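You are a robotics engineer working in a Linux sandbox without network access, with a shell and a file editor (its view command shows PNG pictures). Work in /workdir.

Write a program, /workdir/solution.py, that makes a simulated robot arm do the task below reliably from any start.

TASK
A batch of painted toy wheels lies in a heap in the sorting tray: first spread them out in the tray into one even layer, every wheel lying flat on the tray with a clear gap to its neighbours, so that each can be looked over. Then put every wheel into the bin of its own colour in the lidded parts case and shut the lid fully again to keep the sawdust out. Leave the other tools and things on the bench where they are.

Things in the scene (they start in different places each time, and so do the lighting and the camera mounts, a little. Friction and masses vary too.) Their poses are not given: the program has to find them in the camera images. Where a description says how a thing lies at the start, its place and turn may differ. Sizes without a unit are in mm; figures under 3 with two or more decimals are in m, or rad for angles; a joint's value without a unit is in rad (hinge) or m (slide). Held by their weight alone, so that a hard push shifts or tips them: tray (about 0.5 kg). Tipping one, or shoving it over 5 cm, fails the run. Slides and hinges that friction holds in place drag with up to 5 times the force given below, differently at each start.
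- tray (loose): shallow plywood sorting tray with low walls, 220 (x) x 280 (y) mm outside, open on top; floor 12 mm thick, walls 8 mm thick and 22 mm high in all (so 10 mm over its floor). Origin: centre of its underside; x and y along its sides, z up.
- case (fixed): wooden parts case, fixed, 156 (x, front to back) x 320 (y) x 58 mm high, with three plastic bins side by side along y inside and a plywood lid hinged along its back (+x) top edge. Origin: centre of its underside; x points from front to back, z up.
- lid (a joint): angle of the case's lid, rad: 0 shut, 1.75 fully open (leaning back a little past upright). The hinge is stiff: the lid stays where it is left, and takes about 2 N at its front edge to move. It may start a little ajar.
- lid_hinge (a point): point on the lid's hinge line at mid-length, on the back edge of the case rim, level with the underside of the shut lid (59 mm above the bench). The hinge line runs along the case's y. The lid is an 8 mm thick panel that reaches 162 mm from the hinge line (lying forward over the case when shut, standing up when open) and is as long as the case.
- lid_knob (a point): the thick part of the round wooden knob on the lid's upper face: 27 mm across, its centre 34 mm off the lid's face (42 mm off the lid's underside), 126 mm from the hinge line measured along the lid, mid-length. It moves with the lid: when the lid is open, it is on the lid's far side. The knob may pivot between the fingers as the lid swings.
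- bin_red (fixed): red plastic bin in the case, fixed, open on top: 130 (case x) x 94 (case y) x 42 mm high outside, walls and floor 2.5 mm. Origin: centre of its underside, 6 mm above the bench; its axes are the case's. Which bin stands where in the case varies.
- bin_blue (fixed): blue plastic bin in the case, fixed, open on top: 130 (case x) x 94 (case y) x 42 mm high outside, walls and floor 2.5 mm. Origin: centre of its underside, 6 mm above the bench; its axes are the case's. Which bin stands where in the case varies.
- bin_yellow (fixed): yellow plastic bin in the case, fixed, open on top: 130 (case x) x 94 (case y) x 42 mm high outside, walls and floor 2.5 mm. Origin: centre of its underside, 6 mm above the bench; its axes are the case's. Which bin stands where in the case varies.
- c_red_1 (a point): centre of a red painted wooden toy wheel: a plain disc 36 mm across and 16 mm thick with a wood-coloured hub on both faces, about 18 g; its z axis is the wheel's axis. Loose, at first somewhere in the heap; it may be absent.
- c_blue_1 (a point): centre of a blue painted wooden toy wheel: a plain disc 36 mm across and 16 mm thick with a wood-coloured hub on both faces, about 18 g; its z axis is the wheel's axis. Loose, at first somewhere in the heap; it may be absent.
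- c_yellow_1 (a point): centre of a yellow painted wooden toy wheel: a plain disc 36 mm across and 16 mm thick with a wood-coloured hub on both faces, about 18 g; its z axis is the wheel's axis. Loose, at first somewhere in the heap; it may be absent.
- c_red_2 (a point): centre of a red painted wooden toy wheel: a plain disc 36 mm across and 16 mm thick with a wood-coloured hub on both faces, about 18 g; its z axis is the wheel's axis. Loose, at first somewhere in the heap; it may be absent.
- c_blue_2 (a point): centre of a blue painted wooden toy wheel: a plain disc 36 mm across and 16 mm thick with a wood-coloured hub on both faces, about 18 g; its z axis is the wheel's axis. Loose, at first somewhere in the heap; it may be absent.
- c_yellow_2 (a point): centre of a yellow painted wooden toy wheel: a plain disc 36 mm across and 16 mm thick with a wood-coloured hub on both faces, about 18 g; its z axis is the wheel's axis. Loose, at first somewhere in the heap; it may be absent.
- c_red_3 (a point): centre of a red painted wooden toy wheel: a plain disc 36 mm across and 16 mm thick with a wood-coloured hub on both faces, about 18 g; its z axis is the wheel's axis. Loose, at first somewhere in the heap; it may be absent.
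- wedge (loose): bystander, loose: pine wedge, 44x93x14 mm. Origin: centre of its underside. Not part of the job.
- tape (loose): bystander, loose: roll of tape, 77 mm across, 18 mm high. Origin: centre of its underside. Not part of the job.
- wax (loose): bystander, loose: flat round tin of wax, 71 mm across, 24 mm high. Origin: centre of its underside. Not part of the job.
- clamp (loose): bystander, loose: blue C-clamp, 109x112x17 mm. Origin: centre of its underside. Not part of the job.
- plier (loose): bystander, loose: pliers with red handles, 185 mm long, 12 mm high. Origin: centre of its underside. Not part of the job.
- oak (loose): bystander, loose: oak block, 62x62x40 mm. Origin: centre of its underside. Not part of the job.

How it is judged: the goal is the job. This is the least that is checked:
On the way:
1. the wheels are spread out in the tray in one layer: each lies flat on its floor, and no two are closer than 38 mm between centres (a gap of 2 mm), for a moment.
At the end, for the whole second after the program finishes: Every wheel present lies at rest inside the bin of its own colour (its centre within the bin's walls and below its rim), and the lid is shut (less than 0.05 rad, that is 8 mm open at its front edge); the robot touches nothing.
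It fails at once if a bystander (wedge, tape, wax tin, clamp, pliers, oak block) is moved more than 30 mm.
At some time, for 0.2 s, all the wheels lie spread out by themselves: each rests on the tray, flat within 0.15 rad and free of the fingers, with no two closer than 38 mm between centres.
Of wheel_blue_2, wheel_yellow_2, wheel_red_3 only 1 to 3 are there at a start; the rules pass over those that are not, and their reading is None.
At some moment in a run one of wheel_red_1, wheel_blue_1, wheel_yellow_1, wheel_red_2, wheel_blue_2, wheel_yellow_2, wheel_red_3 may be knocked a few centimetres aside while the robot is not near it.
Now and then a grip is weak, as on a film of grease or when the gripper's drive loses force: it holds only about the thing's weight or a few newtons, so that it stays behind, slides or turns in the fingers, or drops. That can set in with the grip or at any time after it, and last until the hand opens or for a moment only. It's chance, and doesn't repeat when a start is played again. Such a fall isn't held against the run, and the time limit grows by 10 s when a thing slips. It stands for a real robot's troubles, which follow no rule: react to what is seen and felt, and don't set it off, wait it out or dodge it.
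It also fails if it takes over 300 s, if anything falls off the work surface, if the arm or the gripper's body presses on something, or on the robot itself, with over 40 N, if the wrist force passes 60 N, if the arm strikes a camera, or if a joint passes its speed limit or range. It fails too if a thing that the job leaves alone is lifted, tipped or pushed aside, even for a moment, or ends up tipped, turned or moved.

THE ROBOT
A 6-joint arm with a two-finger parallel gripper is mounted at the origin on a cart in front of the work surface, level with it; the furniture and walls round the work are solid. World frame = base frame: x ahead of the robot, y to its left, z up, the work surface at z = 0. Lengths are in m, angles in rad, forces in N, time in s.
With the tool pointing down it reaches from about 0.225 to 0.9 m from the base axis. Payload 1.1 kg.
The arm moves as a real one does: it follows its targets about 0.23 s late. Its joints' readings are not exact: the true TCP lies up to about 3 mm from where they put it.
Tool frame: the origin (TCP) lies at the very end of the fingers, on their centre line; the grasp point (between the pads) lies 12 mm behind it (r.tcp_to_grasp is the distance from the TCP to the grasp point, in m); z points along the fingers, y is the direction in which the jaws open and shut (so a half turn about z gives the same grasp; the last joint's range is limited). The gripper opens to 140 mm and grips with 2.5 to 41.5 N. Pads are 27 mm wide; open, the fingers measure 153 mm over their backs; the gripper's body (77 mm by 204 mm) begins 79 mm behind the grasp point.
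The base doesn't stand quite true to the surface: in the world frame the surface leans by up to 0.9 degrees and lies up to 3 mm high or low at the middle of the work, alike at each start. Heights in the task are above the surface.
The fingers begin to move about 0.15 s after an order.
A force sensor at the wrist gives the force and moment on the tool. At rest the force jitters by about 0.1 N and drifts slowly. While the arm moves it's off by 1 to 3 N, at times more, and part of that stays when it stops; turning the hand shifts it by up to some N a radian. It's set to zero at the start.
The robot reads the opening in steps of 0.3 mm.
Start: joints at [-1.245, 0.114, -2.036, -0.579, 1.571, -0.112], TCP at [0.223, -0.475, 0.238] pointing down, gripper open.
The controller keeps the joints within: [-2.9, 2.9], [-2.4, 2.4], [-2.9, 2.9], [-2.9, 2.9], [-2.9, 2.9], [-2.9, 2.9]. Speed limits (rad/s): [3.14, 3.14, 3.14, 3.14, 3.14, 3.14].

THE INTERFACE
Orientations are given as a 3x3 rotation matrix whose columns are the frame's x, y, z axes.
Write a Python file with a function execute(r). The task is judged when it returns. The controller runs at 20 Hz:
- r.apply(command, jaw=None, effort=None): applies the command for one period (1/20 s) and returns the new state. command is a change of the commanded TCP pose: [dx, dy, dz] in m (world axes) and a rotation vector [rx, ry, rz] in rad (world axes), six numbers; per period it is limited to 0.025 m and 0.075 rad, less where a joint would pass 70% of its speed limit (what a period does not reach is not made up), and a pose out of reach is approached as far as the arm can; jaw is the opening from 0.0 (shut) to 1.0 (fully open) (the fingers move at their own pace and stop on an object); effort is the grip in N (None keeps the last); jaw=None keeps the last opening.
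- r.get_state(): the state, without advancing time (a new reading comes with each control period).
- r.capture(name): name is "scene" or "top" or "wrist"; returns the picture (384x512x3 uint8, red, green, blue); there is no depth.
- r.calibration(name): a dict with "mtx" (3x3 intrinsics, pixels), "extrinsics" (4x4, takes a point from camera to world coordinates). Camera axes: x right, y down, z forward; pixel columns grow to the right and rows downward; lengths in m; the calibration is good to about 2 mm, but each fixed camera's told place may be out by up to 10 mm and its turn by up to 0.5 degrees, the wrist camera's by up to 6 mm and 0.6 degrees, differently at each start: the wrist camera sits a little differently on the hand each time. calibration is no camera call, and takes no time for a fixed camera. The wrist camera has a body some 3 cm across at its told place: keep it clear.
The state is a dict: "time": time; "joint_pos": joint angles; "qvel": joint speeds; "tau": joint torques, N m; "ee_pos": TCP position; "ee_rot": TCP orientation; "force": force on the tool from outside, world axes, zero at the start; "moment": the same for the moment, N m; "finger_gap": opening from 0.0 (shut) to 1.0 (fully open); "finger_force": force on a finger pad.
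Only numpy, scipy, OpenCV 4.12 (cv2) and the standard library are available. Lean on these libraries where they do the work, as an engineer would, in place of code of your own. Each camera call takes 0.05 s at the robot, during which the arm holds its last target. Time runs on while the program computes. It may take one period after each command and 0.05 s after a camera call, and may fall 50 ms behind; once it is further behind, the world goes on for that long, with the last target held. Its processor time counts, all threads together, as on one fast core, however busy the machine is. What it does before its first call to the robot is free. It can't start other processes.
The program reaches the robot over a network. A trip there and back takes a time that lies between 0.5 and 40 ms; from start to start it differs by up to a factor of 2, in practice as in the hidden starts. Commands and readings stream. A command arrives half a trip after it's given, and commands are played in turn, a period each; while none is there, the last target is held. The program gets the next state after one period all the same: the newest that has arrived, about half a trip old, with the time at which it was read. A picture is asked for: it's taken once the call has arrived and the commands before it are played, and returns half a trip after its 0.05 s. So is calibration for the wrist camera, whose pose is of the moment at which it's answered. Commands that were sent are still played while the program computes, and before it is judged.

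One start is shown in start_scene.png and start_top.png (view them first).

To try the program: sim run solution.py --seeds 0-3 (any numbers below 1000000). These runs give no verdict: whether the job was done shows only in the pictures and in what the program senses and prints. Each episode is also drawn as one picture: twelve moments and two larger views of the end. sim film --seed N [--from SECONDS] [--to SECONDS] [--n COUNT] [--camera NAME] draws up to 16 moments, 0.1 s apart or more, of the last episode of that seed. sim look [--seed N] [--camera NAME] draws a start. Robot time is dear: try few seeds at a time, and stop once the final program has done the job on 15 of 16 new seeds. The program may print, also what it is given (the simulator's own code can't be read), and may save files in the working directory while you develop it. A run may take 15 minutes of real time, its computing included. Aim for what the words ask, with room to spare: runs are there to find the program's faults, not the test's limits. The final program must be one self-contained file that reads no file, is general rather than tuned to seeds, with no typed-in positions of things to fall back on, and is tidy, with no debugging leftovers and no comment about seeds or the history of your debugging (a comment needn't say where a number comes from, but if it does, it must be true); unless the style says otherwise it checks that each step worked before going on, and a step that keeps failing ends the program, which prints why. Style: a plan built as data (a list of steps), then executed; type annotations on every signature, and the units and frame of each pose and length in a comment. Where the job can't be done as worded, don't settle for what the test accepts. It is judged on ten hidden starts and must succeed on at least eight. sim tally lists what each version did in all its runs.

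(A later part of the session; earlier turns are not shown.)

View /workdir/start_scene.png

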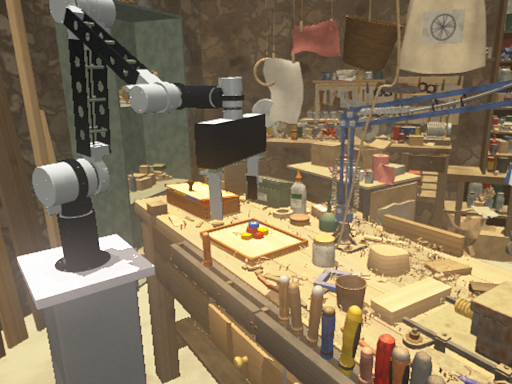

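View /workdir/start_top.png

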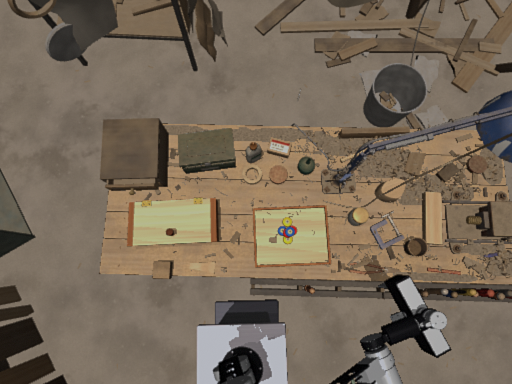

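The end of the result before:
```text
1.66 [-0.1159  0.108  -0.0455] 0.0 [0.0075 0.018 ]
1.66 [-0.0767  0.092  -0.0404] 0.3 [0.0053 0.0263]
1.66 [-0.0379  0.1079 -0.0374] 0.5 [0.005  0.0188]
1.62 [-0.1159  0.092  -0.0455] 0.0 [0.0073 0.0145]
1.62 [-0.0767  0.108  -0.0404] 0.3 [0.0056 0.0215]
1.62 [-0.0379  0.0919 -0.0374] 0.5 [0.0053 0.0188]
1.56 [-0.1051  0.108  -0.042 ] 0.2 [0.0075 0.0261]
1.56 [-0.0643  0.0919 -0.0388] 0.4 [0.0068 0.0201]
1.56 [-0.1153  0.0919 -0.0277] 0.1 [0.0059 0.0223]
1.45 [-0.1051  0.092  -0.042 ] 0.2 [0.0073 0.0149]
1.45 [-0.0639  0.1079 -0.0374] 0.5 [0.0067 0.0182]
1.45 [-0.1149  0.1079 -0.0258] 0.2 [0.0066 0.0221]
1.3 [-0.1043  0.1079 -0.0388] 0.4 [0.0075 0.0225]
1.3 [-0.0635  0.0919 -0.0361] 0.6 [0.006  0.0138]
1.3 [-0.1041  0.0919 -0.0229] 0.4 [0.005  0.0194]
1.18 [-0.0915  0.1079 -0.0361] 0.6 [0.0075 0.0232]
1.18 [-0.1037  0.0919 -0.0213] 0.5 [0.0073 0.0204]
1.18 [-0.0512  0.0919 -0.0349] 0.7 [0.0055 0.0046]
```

```bash
cd /workdir; md5sum solution.py; sim run solution.py --seeds 100-107 > f1.txt; grep -v -e "the tray.*done" -e "camera: done" -e "case: done" -e "bins: done" -e printed -e drawn f1.txt
```

```text
b3f1a6773abbe175c41c90eac4bd829c  solution.py
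seed 100: ran (162.41 s, 1.67 s of it while the program computed)
  peaks (forces smoothed over 0.04 s; joint_speed as a share of its limit): {'wrist_N': 17.52, 'joint_speed': 0.41}
     55.9 s  spread the wheels: done
     69.6 s  open the lid: done
    146.4 s  sort the wheels: done
    160.9 s  shut the lid: done
seed 101: ran (198.22 s, 2.23 s of it while the program computed)
  peaks (forces smoothed over 0.04 s; joint_speed as a share of its limit): {'wrist_N': 19.54, 'joint_speed': 0.43}
     50.5 s  spread the wheels, try 1: a red wheel stayed behind
     74.1 s  spread the wheels: done
     87.7 s  open the lid: done
    182.1 s  sort the wheels: done
    196.7 s  shut the lid: done
seed 102: ran (174.67 s, 1.85 s of it while the program computed)
  peaks (forces smoothed over 0.04 s; joint_speed as a share of its limit): {'wrist_N': 24.13, 'joint_speed': 0.46}
     28.7 s  spread the wheels, try 1: a yellow wheel stayed behind
     66.8 s  spread the wheels: done
     79.5 s  open the lid: done
    158.2 s  sort the wheels: done
    173.1 s  shut the lid: done
seed 103: ran (187.23 s, 2.0 s of it while the program computed)
  peaks (forces smoothed over 0.04 s; joint_speed as a share of its limit): {'wrist_N': 17.86, 'joint_speed': 0.4}
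     65.6 s  spread the wheels: done
     79.4 s  open the lid: done
    171.2 s  sort the wheels: done
    185.7 s  shut the lid: done
seed 104: ran (217.44 s, 2.47 s of it while the program computed)
  peaks (forces smoothed over 0.04 s; joint_speed as a share of its limit): {'wrist_N': 20.01, 'joint_speed': 0.41}
     76.5 s  spread the wheels: done
     90.2 s  open the lid: done
    201.1 s  sort the wheels: done
    215.9 s  shut the lid: done
seed 105: ran (216.84 s, 2.49 s of it while the program computed)
  peaks (forces smoothed over 0.04 s; joint_speed as a share of its limit): {'wrist_N': 20.46, 'joint_speed': 0.44}
     77.7 s  spread the wheels: done
     91.8 s  open the lid: done
    200.1 s  sort the wheels: done
    215.3 s  shut the lid: done
seed 106: ran (212.71 s, 2.62 s of it while the program computed)
  peaks (forces smoothed over 0.04 s; joint_speed as a share of its limit): {'wrist_N': 20.3, 'joint_speed': 0.5}
     76.4 s  spread the wheels: done
     89.8 s  open the lid: done
    196.0 s  sort the wheels: done
    211.2 s  shut the lid: done
seed 107: ran (179.91 s, 2.04 s of it while the program computed)
  peaks (forces smoothed over 0.04 s; joint_speed as a share of its limit): {'wrist_N': 18.2, 'joint_speed': 0.43}
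     58.5 s  spread the wheels: done
     72.3 s  open the lid: done
    163.8 s  sort the wheels: done
    178.4 s  shut the lid: done
8 run
```

```bash
cd /workdir; sim run solution.py --seeds 108-115 > f2.txt; grep -v -e "the tray.*done" -e "camera: done" -e "case: done" -e "bins: done" -e printed -e drawn f2.txt; sim film --seed 100 --from 55.8 --to 146.3 --n 2 --camera wrist
```

```text
seed 108: ran (183.8 s, 1.75 s of it while the program computed)
  peaks (forces smoothed over 0.04 s; joint_speed as a share of its limit): {'wrist_N': 21.18, 'joint_speed': 0.53}
     60.6 s  spread the wheels: done
     74.2 s  open the lid: done
    130.4 s  sort the wheels, try 1: a red wheel slipped from the fingers
    166.9 s  sort the wheels: done
    182.3 s  shut the lid: done
seed 109: ran (212.24 s, 2.58 s of it while the program computed)
  peaks (forces smoothed over 0.04 s; joint_speed as a share of its limit): {'wrist_N': 17.65, 'joint_speed': 0.49}
     77.6 s  spread the wheels: done
     91.2 s  open the lid: done
    196.3 s  sort the wheels: done
    210.7 s  shut the lid: done
seed 110: ran (165.42 s, 1.73 s of it while the program computed)
  peaks (forces smoothed over 0.04 s; joint_speed as a share of its limit): {'wrist_N': 20.8, 'joint_speed': 0.49}
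     56.1 s  spread the wheels: done
     69.6 s  open the lid: done
    148.6 s  sort the wheels: done
    163.9 s  shut the lid: done
seed 111: ran (186.94 s, 2.02 s of it while the program computed)
  peaks (forces smoothed over 0.04 s; joint_speed as a share of its limit): {'wrist_N': 19.11, 'joint_speed': 0.45}
     67.4 s  spread the wheels: done
     81.1 s  open the lid: done
    170.8 s  sort the wheels: done
    185.4 s  shut the lid: done
seed 112: ran (189.64 s, 2.08 s of it while the program computed)
  peaks (forces smoothed over 0.04 s; joint_speed as a share of its limit): {'wrist_N': 21.42, 'joint_speed': 0.42}
     38.8 s  spread the wheels, try 1: a yellow wheel stayed behind
     65.5 s  spread the wheels: done
     79.1 s  open the lid: done
    172.9 s  sort the wheels: done
    188.1 s  shut the lid: done
seed 113: ran (200.2 s, 2.16 s of it while the program computed)
  peaks (forces smoothed over 0.04 s; joint_speed as a share of its limit): {'wrist_N': 26.84, 'joint_speed': 0.41}
     67.5 s  spread the wheels: done
     80.7 s  open the lid: done
    105.8 s  sort the wheels, try 1: a red wheel stayed behind
    184.7 s  sort the wheels: done
    198.7 s  shut the lid: done
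seed 114: ran (192.57 s, 2.06 s of it while the program computed)
  peaks (forces smoothed over 0.04 s; joint_speed as a share of its limit): {'wrist_N': 19.88, 'joint_speed': 0.43}
     67.3 s  spread the wheels: done
     80.9 s  open the lid: done
    176.0 s  sort the wheels: done
    191.0 s  shut the lid: done
seed 115: ran (174.52 s, 1.78 s of it while the program computed)
  peaks (forces smoothed over 0.04 s; joint_speed as a share of its limit): {'wrist_N': 20.34, 'joint_speed': 0.39}
     56.3 s  spread the wheels: done
     70.5 s  open the lid: done
    110.7 s  sort the wheels, try 1: a yellow wheel stayed behind
    157.7 s  sort the wheels: done
    173.0 s  shut the lid: done
8 run
picture: /workdir/pics/part_2_100.png
```

```bash
cd /workdir; cat > ver.py <<'E'
import re,subprocess,cv2,numpy as np,glob
t=open('f1.txt').read()+open('f2.txt').read();rows=[];ends=[]
for m in re.finditer(r'seed (\d+): ran.*?([\d.]+) s  spread the wheels: done.*?([\d.]+) s  sort the wheels: done',t,re.S):
    s,a,b=m.groups()
    o=subprocess.run(f'sim film --seed {s} --from {float(a)-.1} --to {float(b)-.1} --n 2 --camera wrist',shell=True,capture_output=True,text=True).stdout
    im=cv2.imread(o.split()[-1]);w=im.shape[1];
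    if not rows:print(im.shape)
    cv2.imwrite(f'dat/v{s}.png',im);rows.append(im)
    e=cv2.imread(glob.glob(f'pics/film_*_{s}.png')[-1])[675:,600:][100:370,100:500];cv2.putText(e,s,(5,20),0,.7,(255,255,255),2);ends.append(e)
cv2.imwrite('e.png',np.vstack([np.hstack(ends[i:i+4]) for i in range(0,16,4)]))
f=1000/rows[0].shape[1];rows=[cv2.resize(r,None,fx=f,fy=f,interpolation=cv2.INTER_AREA) for r in rows]
for k in(0,1):cv2.imwrite(f'm{k}.png',np.vstack([np.hstack(rows[i:i+2]) for i in range(8*k,8*k+8,2)]))
E
python3 ver.py
```

View /workdir/m0.png

View /workdir/m1.png

View /workdir/e.png

```text
(450, 1200, 3)
```

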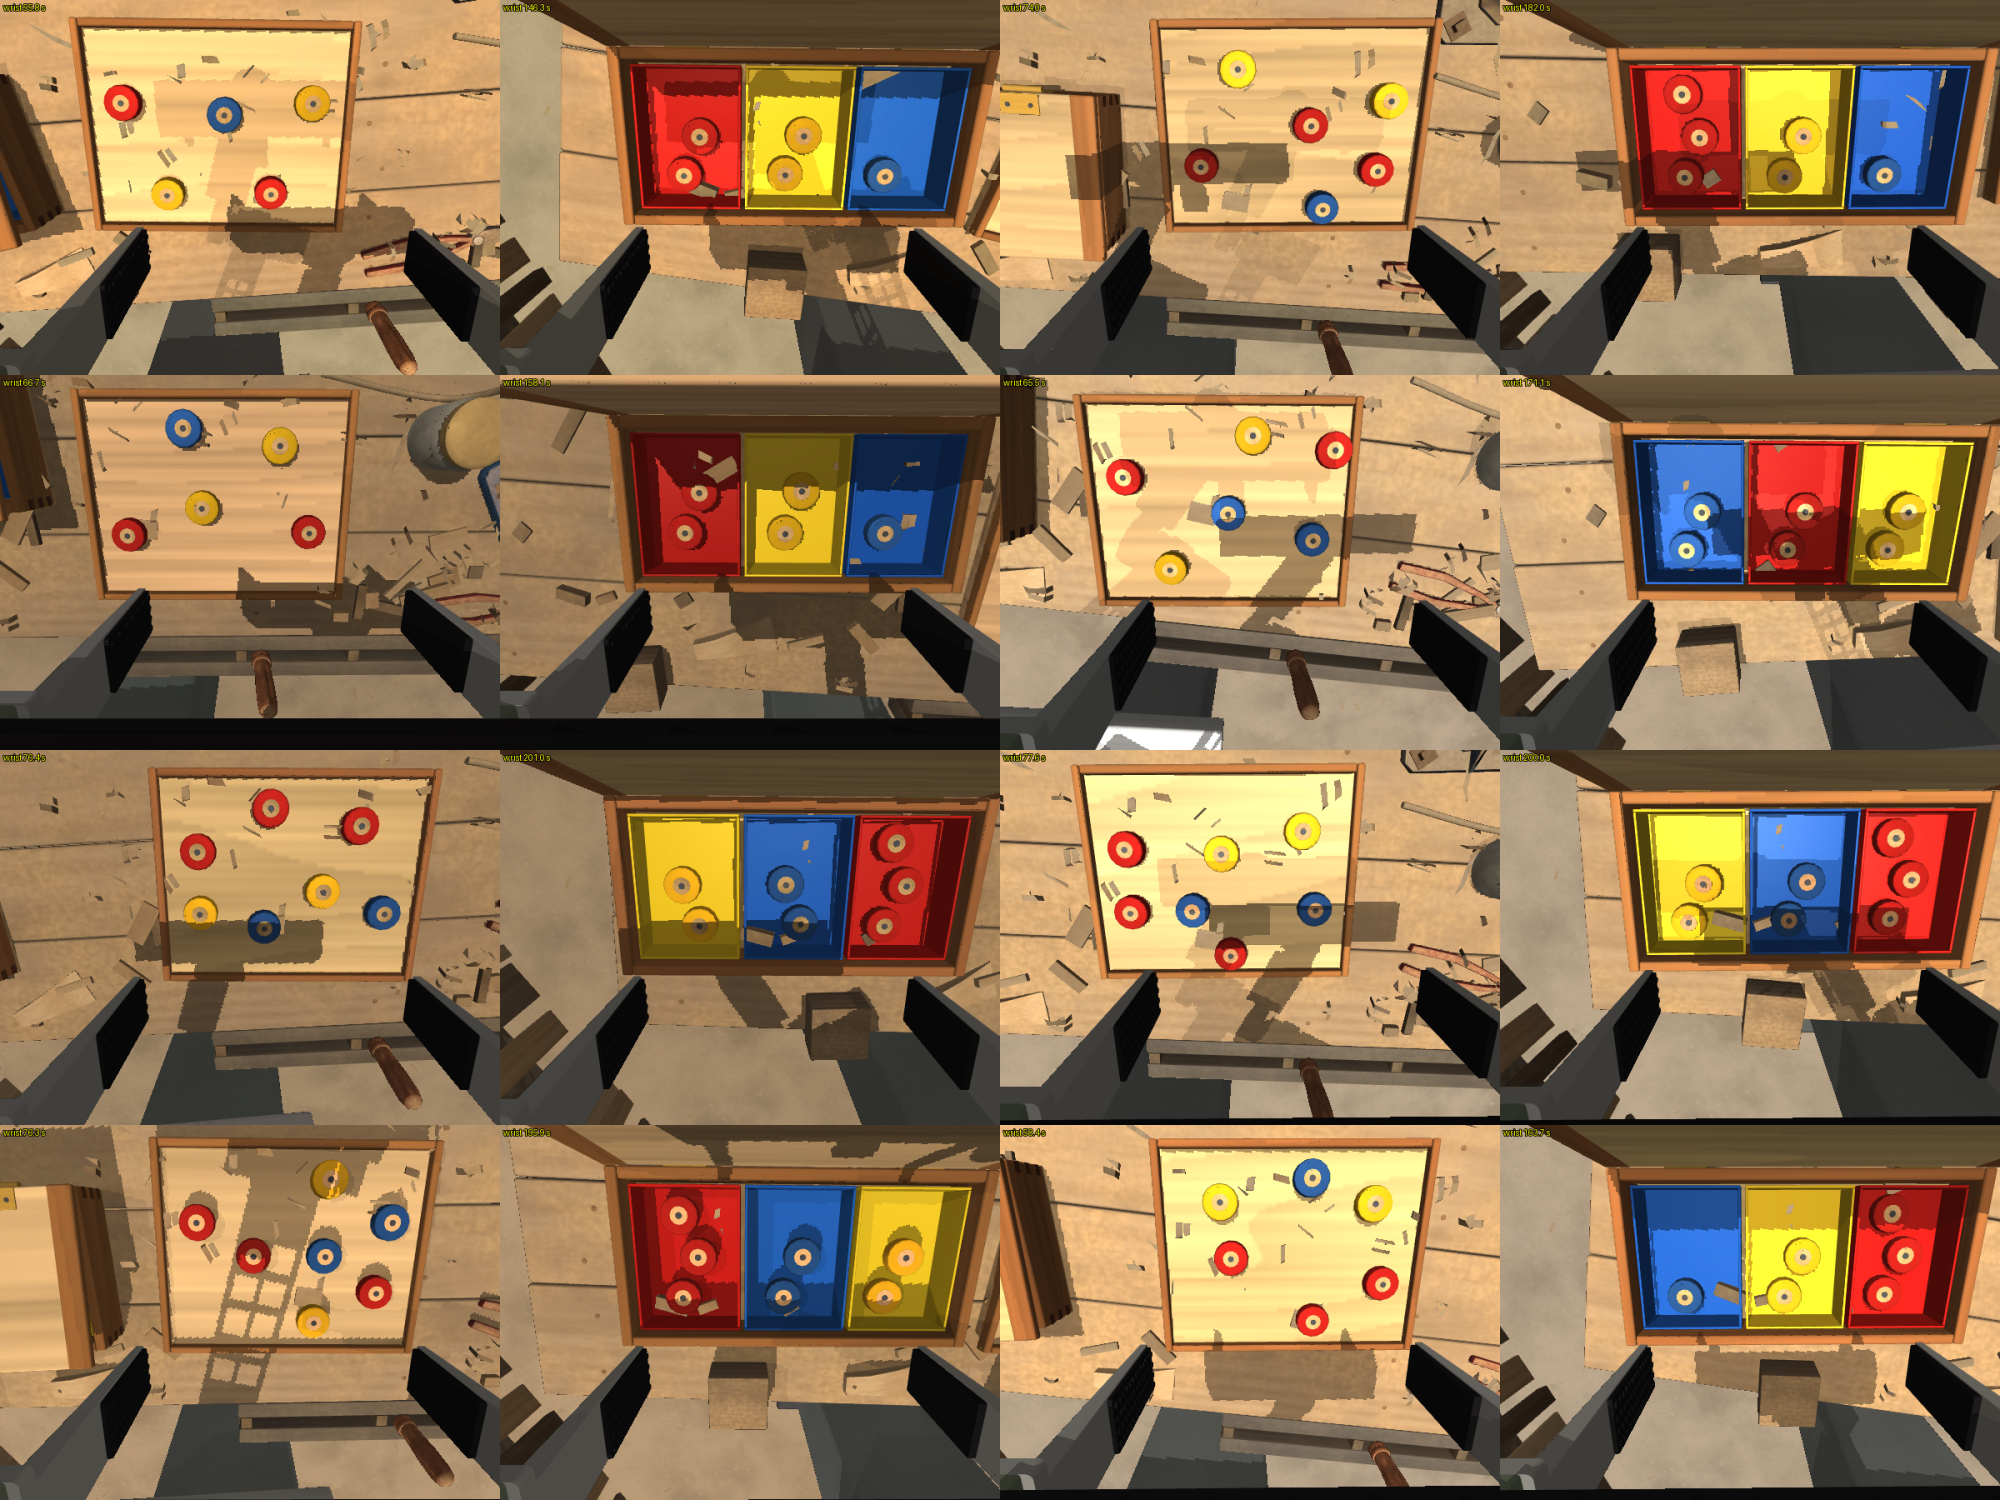

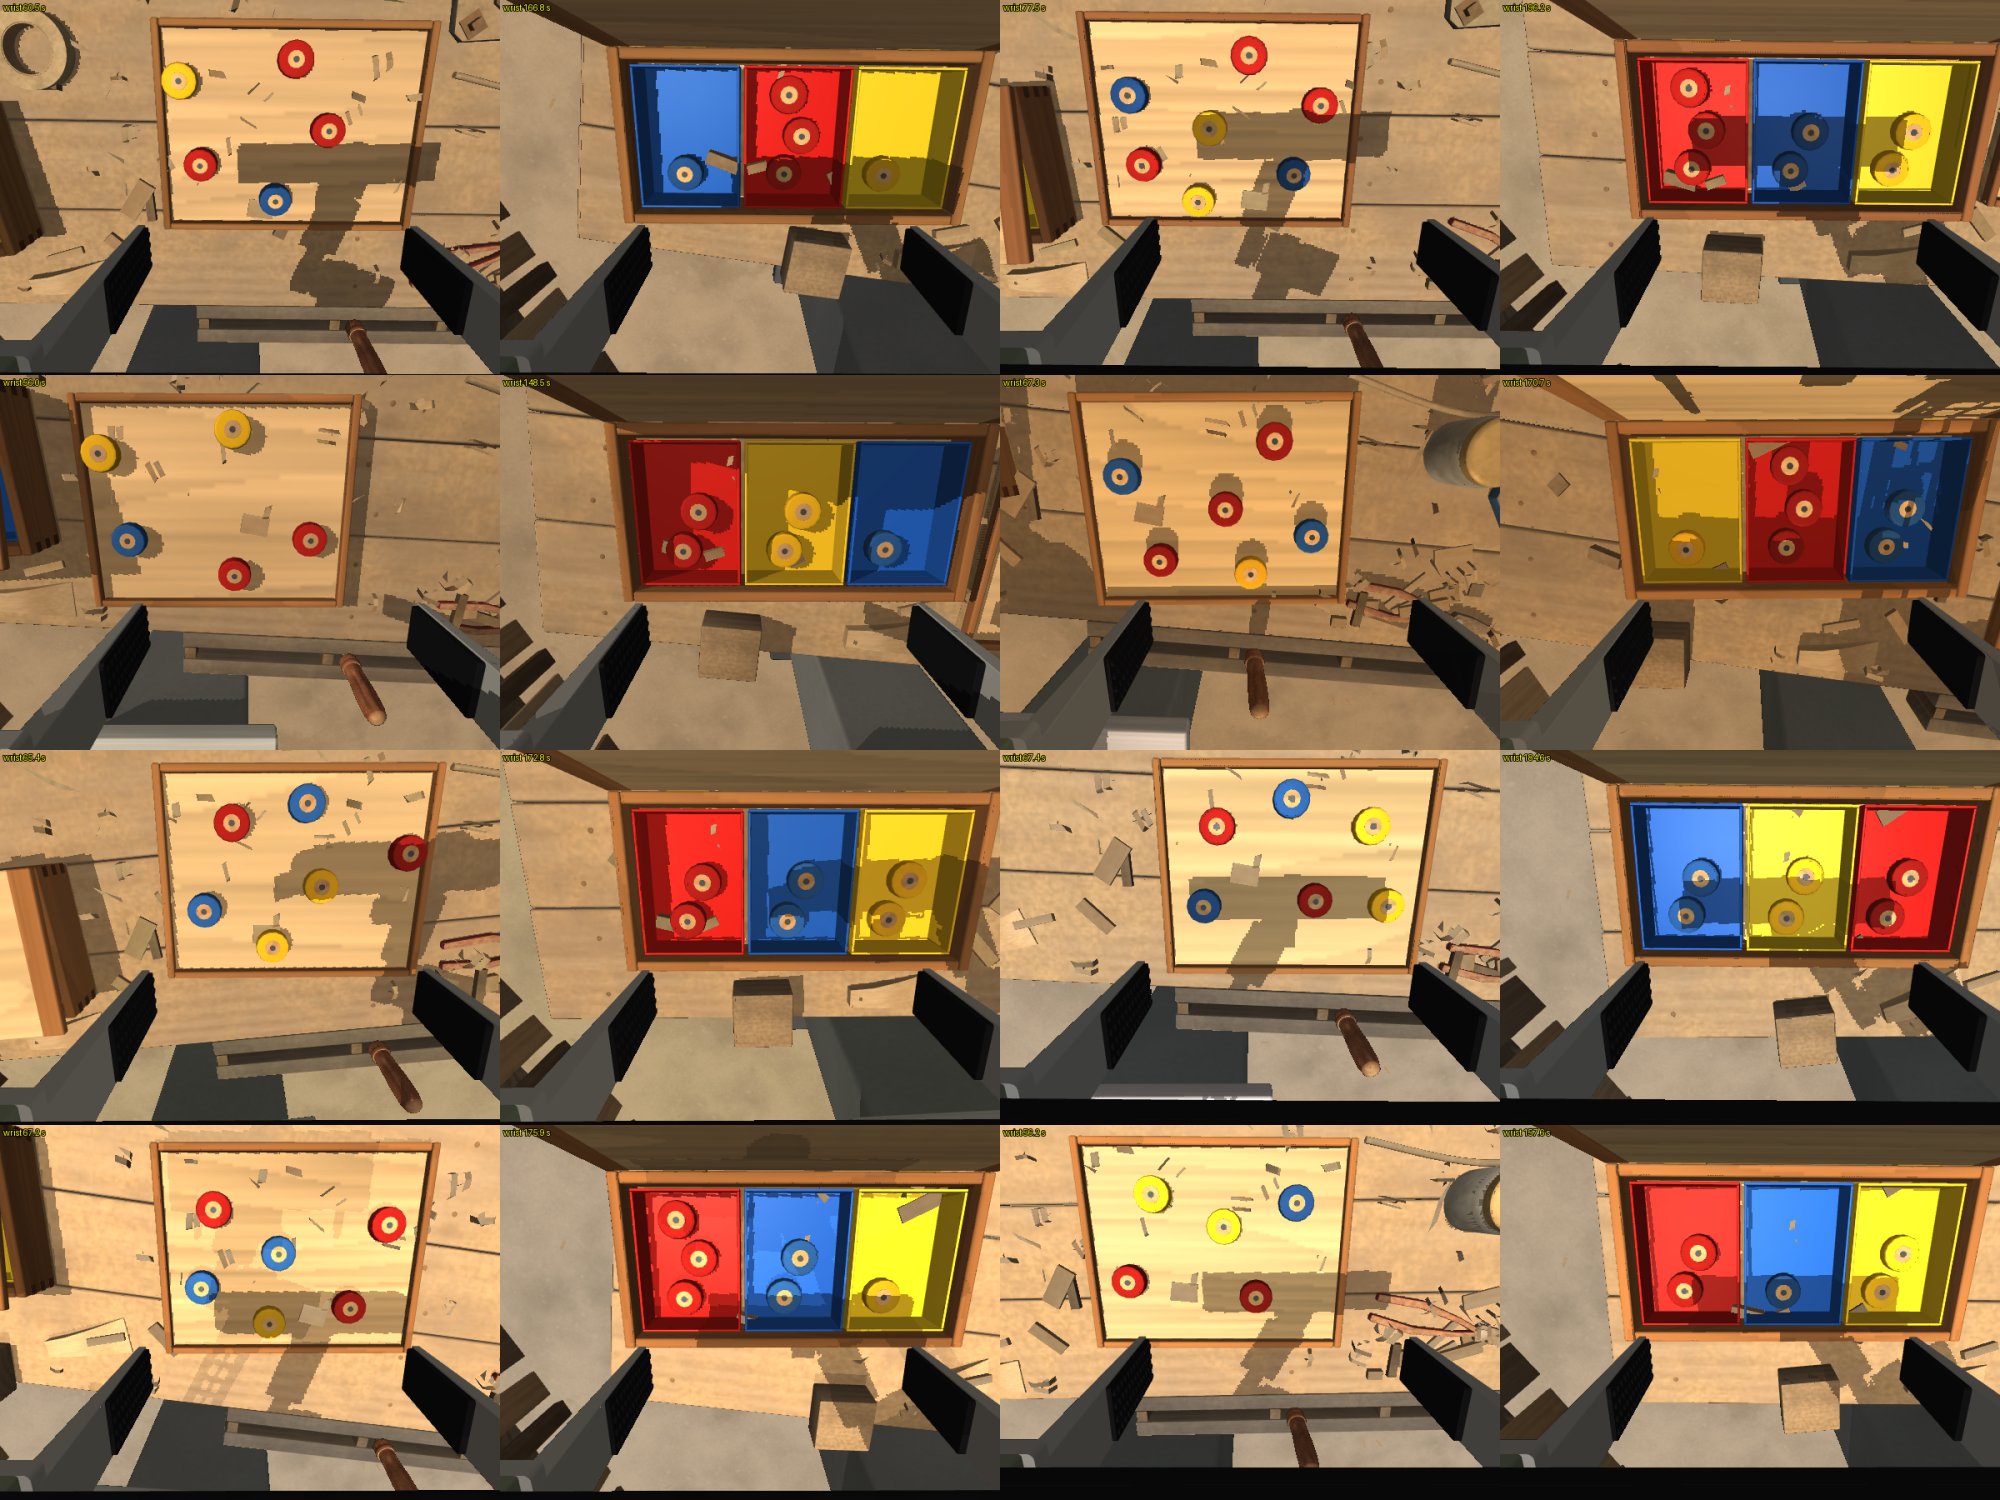

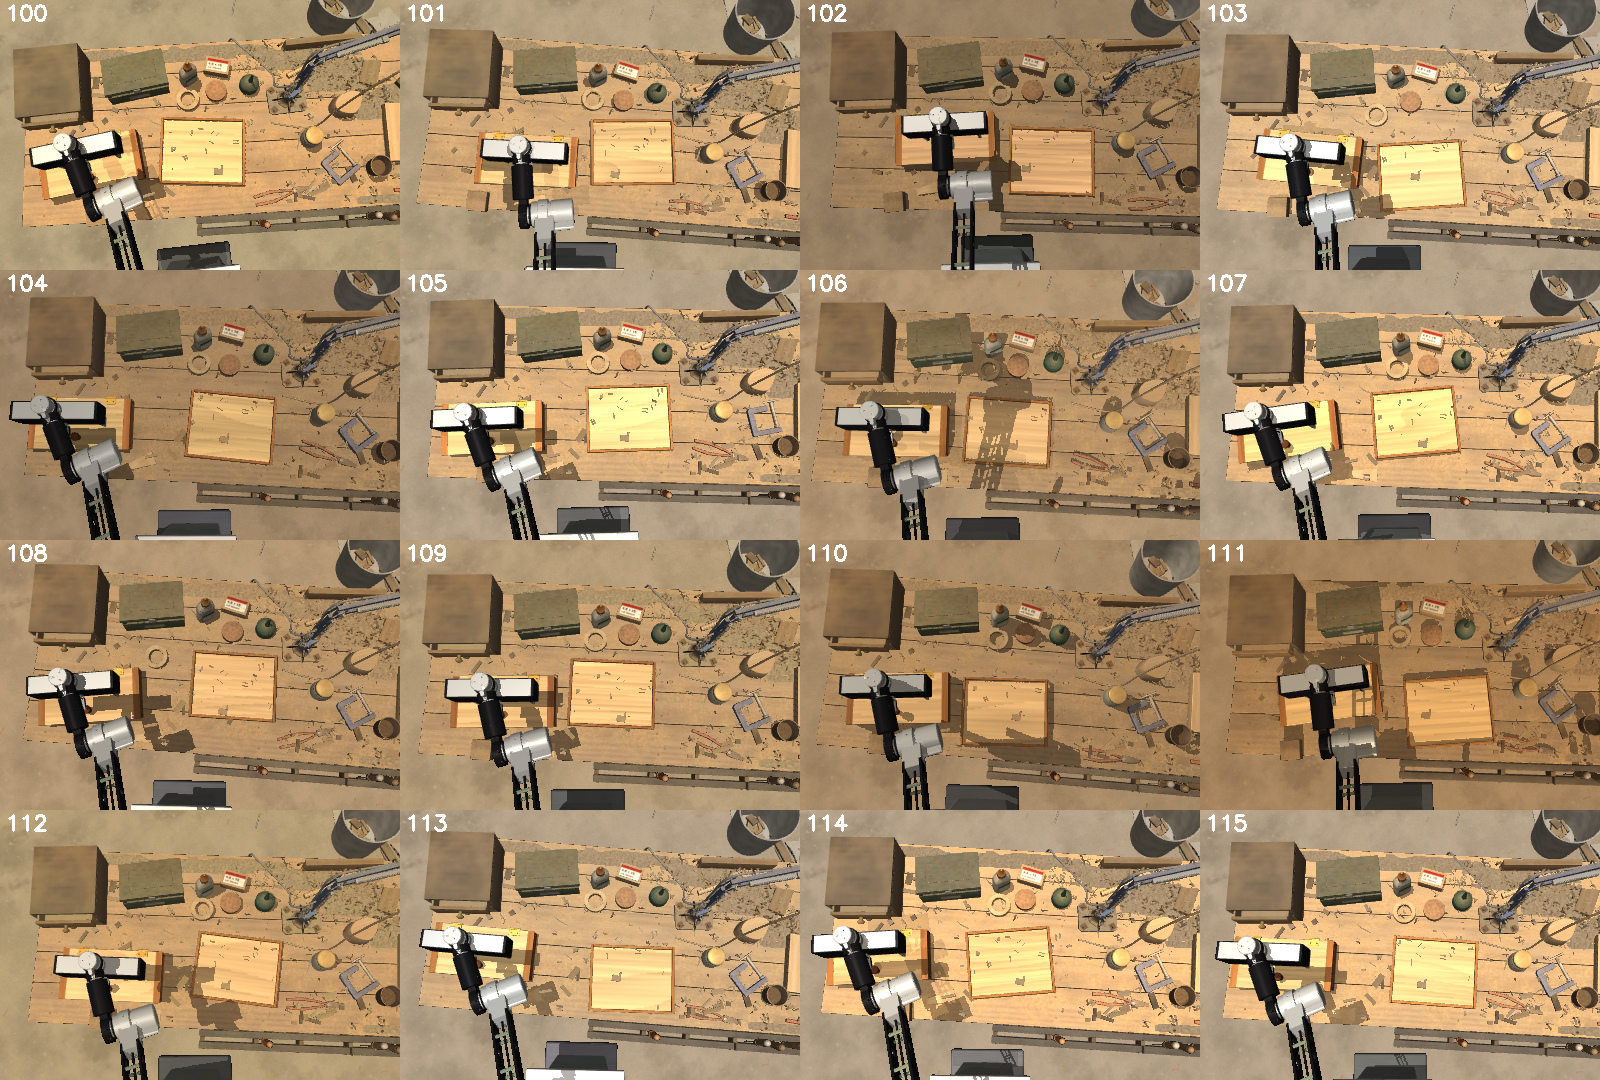

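```bash
cd /workdir; cat > ver2.py <<'E'
import re,subprocess,cv2,numpy as np
t=open('f1.txt').read()+open('f2.txt').read();D=[];S=[]
def film(s,b,c):
    im=cv2.imread(subprocess.run(f'sim film --seed {s} --from 0 --to {b} --n 2 --camera {c}',shell=True,capture_output=True,text=True).stdout.split()[-1]);return im[:,:600],im[:,600:]
for s,b in re.findall(r'seed (\d+): ran \(([\d.]+)',t):
    a,e=film(s,float(b)-.1,'top');ch=lambda i:(lambda l:l[...,2]-l[...,0])(np.log(cv2.GaussianBlur(i.astype(np.float32),(0,0),.8)+4))
    d=e.copy()//2;d[np.abs(a.astype(int)-e).max(2)>25]=(0,255,0);D.append(d[130:360,100:500])
    a,e=film(s,float(b)-.1,'scene');S.append(cv2.resize(e[190:300,160:360],None,fx=2,fy=2,interpolation=2))
g=lambda X:np.vstack([np.hstack(X[i:i+4]) for i in range(0,16,4)])
cv2.imwrite('e.png',np.vstack([g(D),g(S)]))
E
python3 ver2.py; md5sum solution.py; sim tally | tail -8; grep -n -i -e seed -e debug -e "open(" solution.py
```

View /workdir/e.png

```text
b3f1a6773abbe175c41c90eac4bd829c  solution.py
version 8, devA.py: 2 runs, on seeds 8,10; peak wrist force 46 N, highest fall 43 mm, largest shift of a thing to be left alone 0 mm
version 9, devB.py: 1 runs, on seeds 6; peak wrist force 2 N, highest fall 3 mm, largest shift of a thing to be left alone 0 mm
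version 10, devA.py: 3 runs, on seeds 8,10,12; peak wrist force 42 N, highest fall 44 mm, largest shift of a thing to be left alone 0 mm
version 11, devA.py: 3 runs, on seeds 8,12-13; peak wrist force 60 N, highest fall 44 mm, largest shift of a thing to be left alone 0 mm
version 12, devA.py: 3 runs, on seeds 12-14; peak wrist force 28 N, highest fall 51 mm, largest shift of a thing to be left alone 0 mm
version 13, devC.py: 2 runs, on seeds 12,15; peak wrist force 19 N, highest fall 12 mm, largest shift of a thing to be left alone 0 mm
version 14, devD.py: 1 runs, on seeds 11; peak wrist force 20 N, highest fall 9 mm, largest shift of a thing to be left alone 0 mm
version 15, solution.py as it stands: 16 runs, on seeds 100-115; peak wrist force 27 N, highest fall 3 mm, largest shift of a thing to be left alone 0 mm
```

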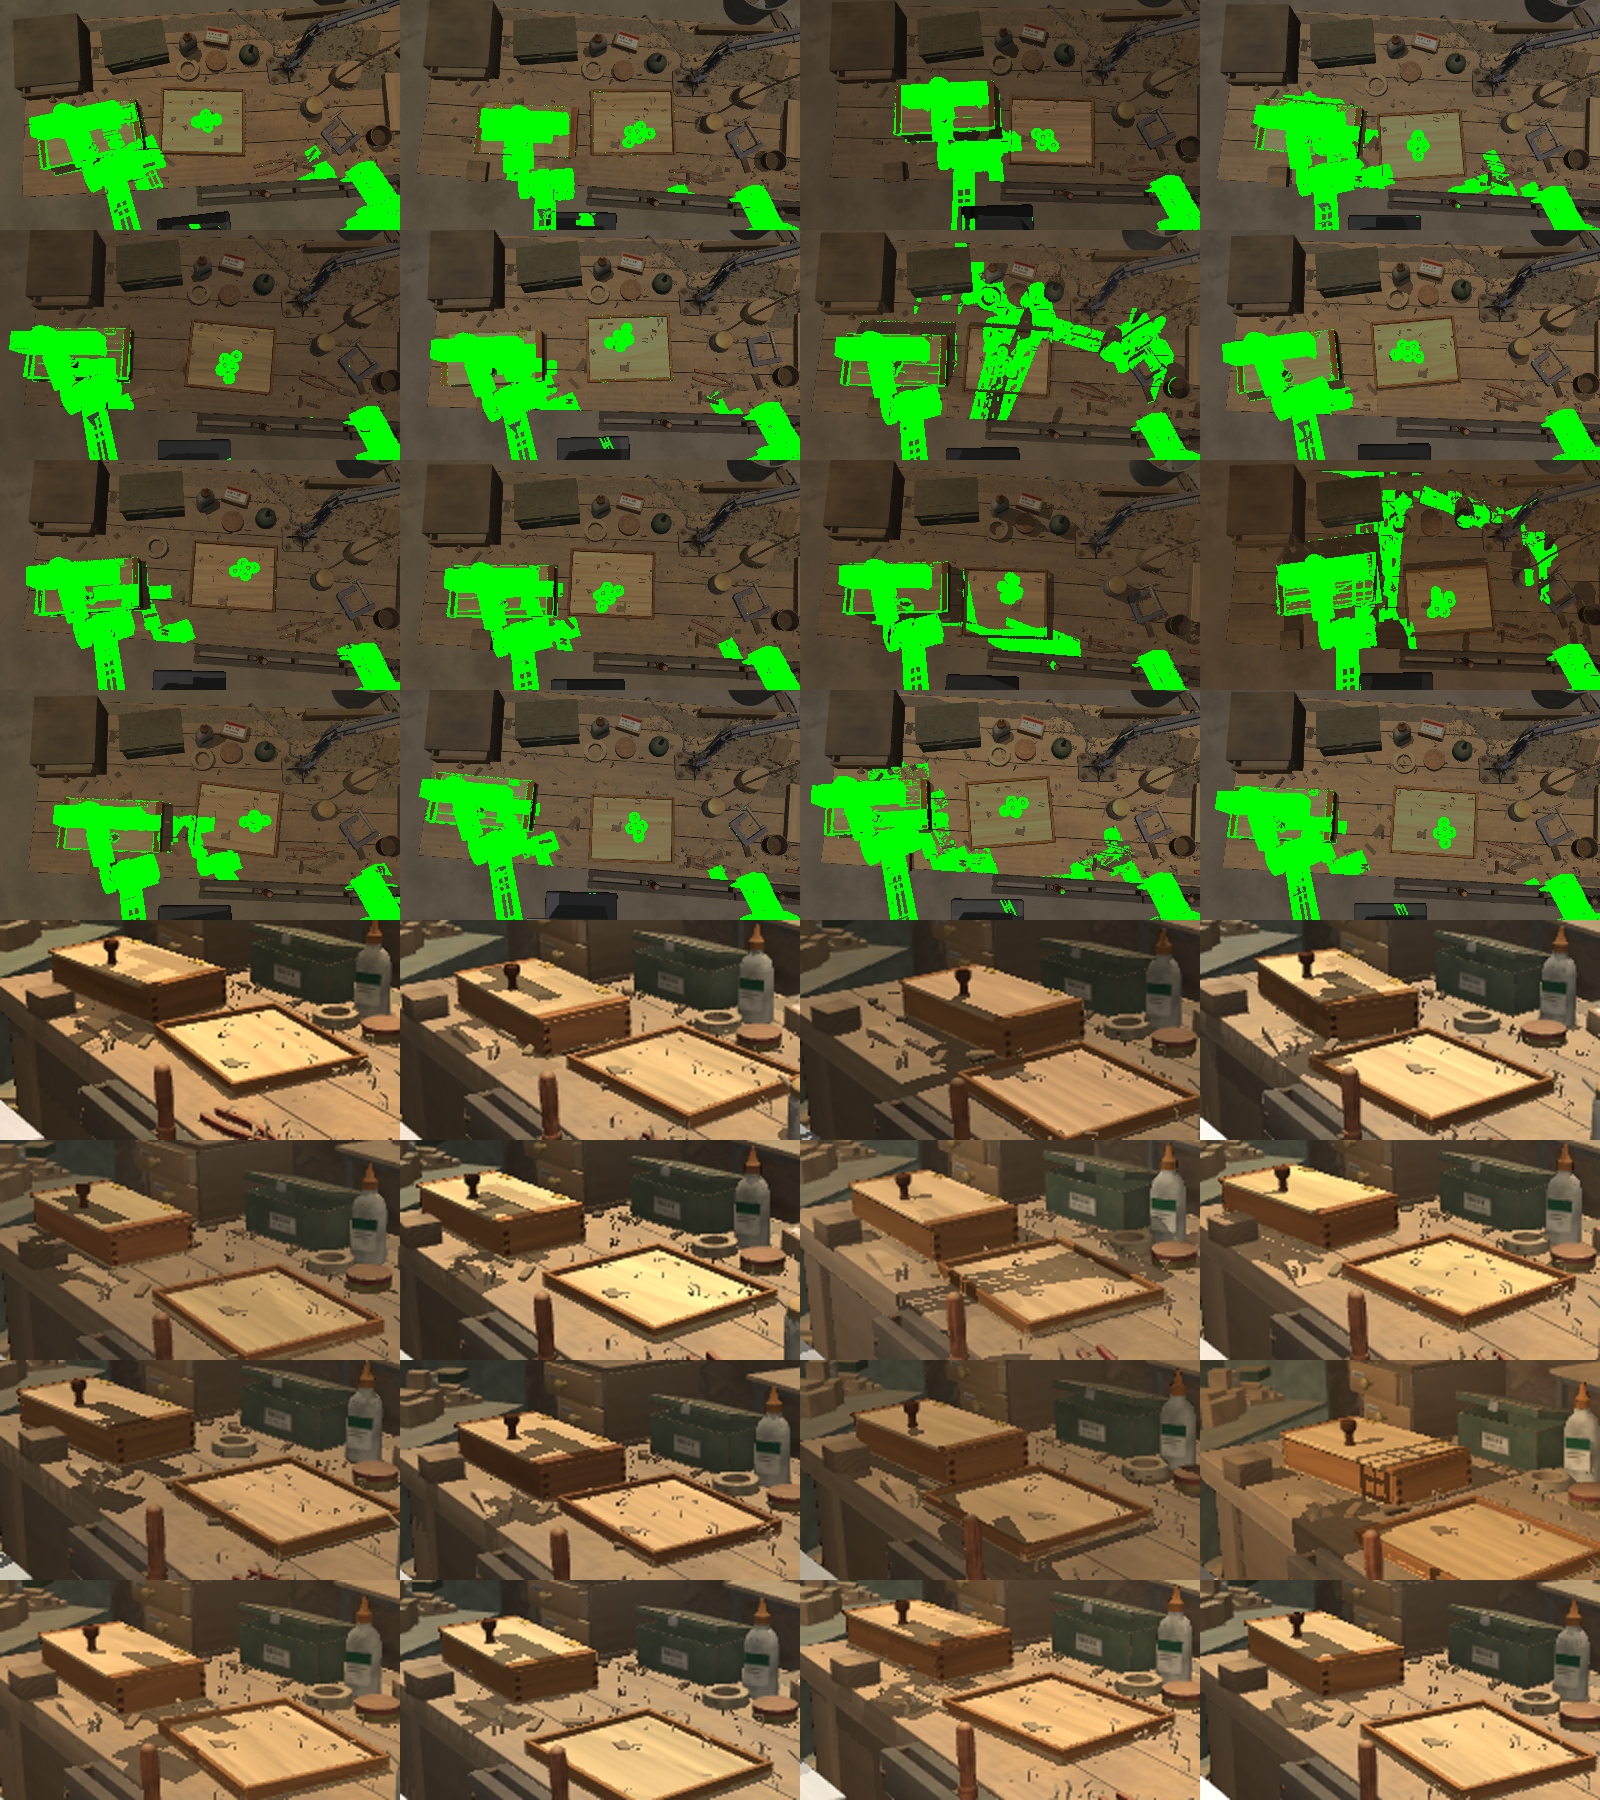

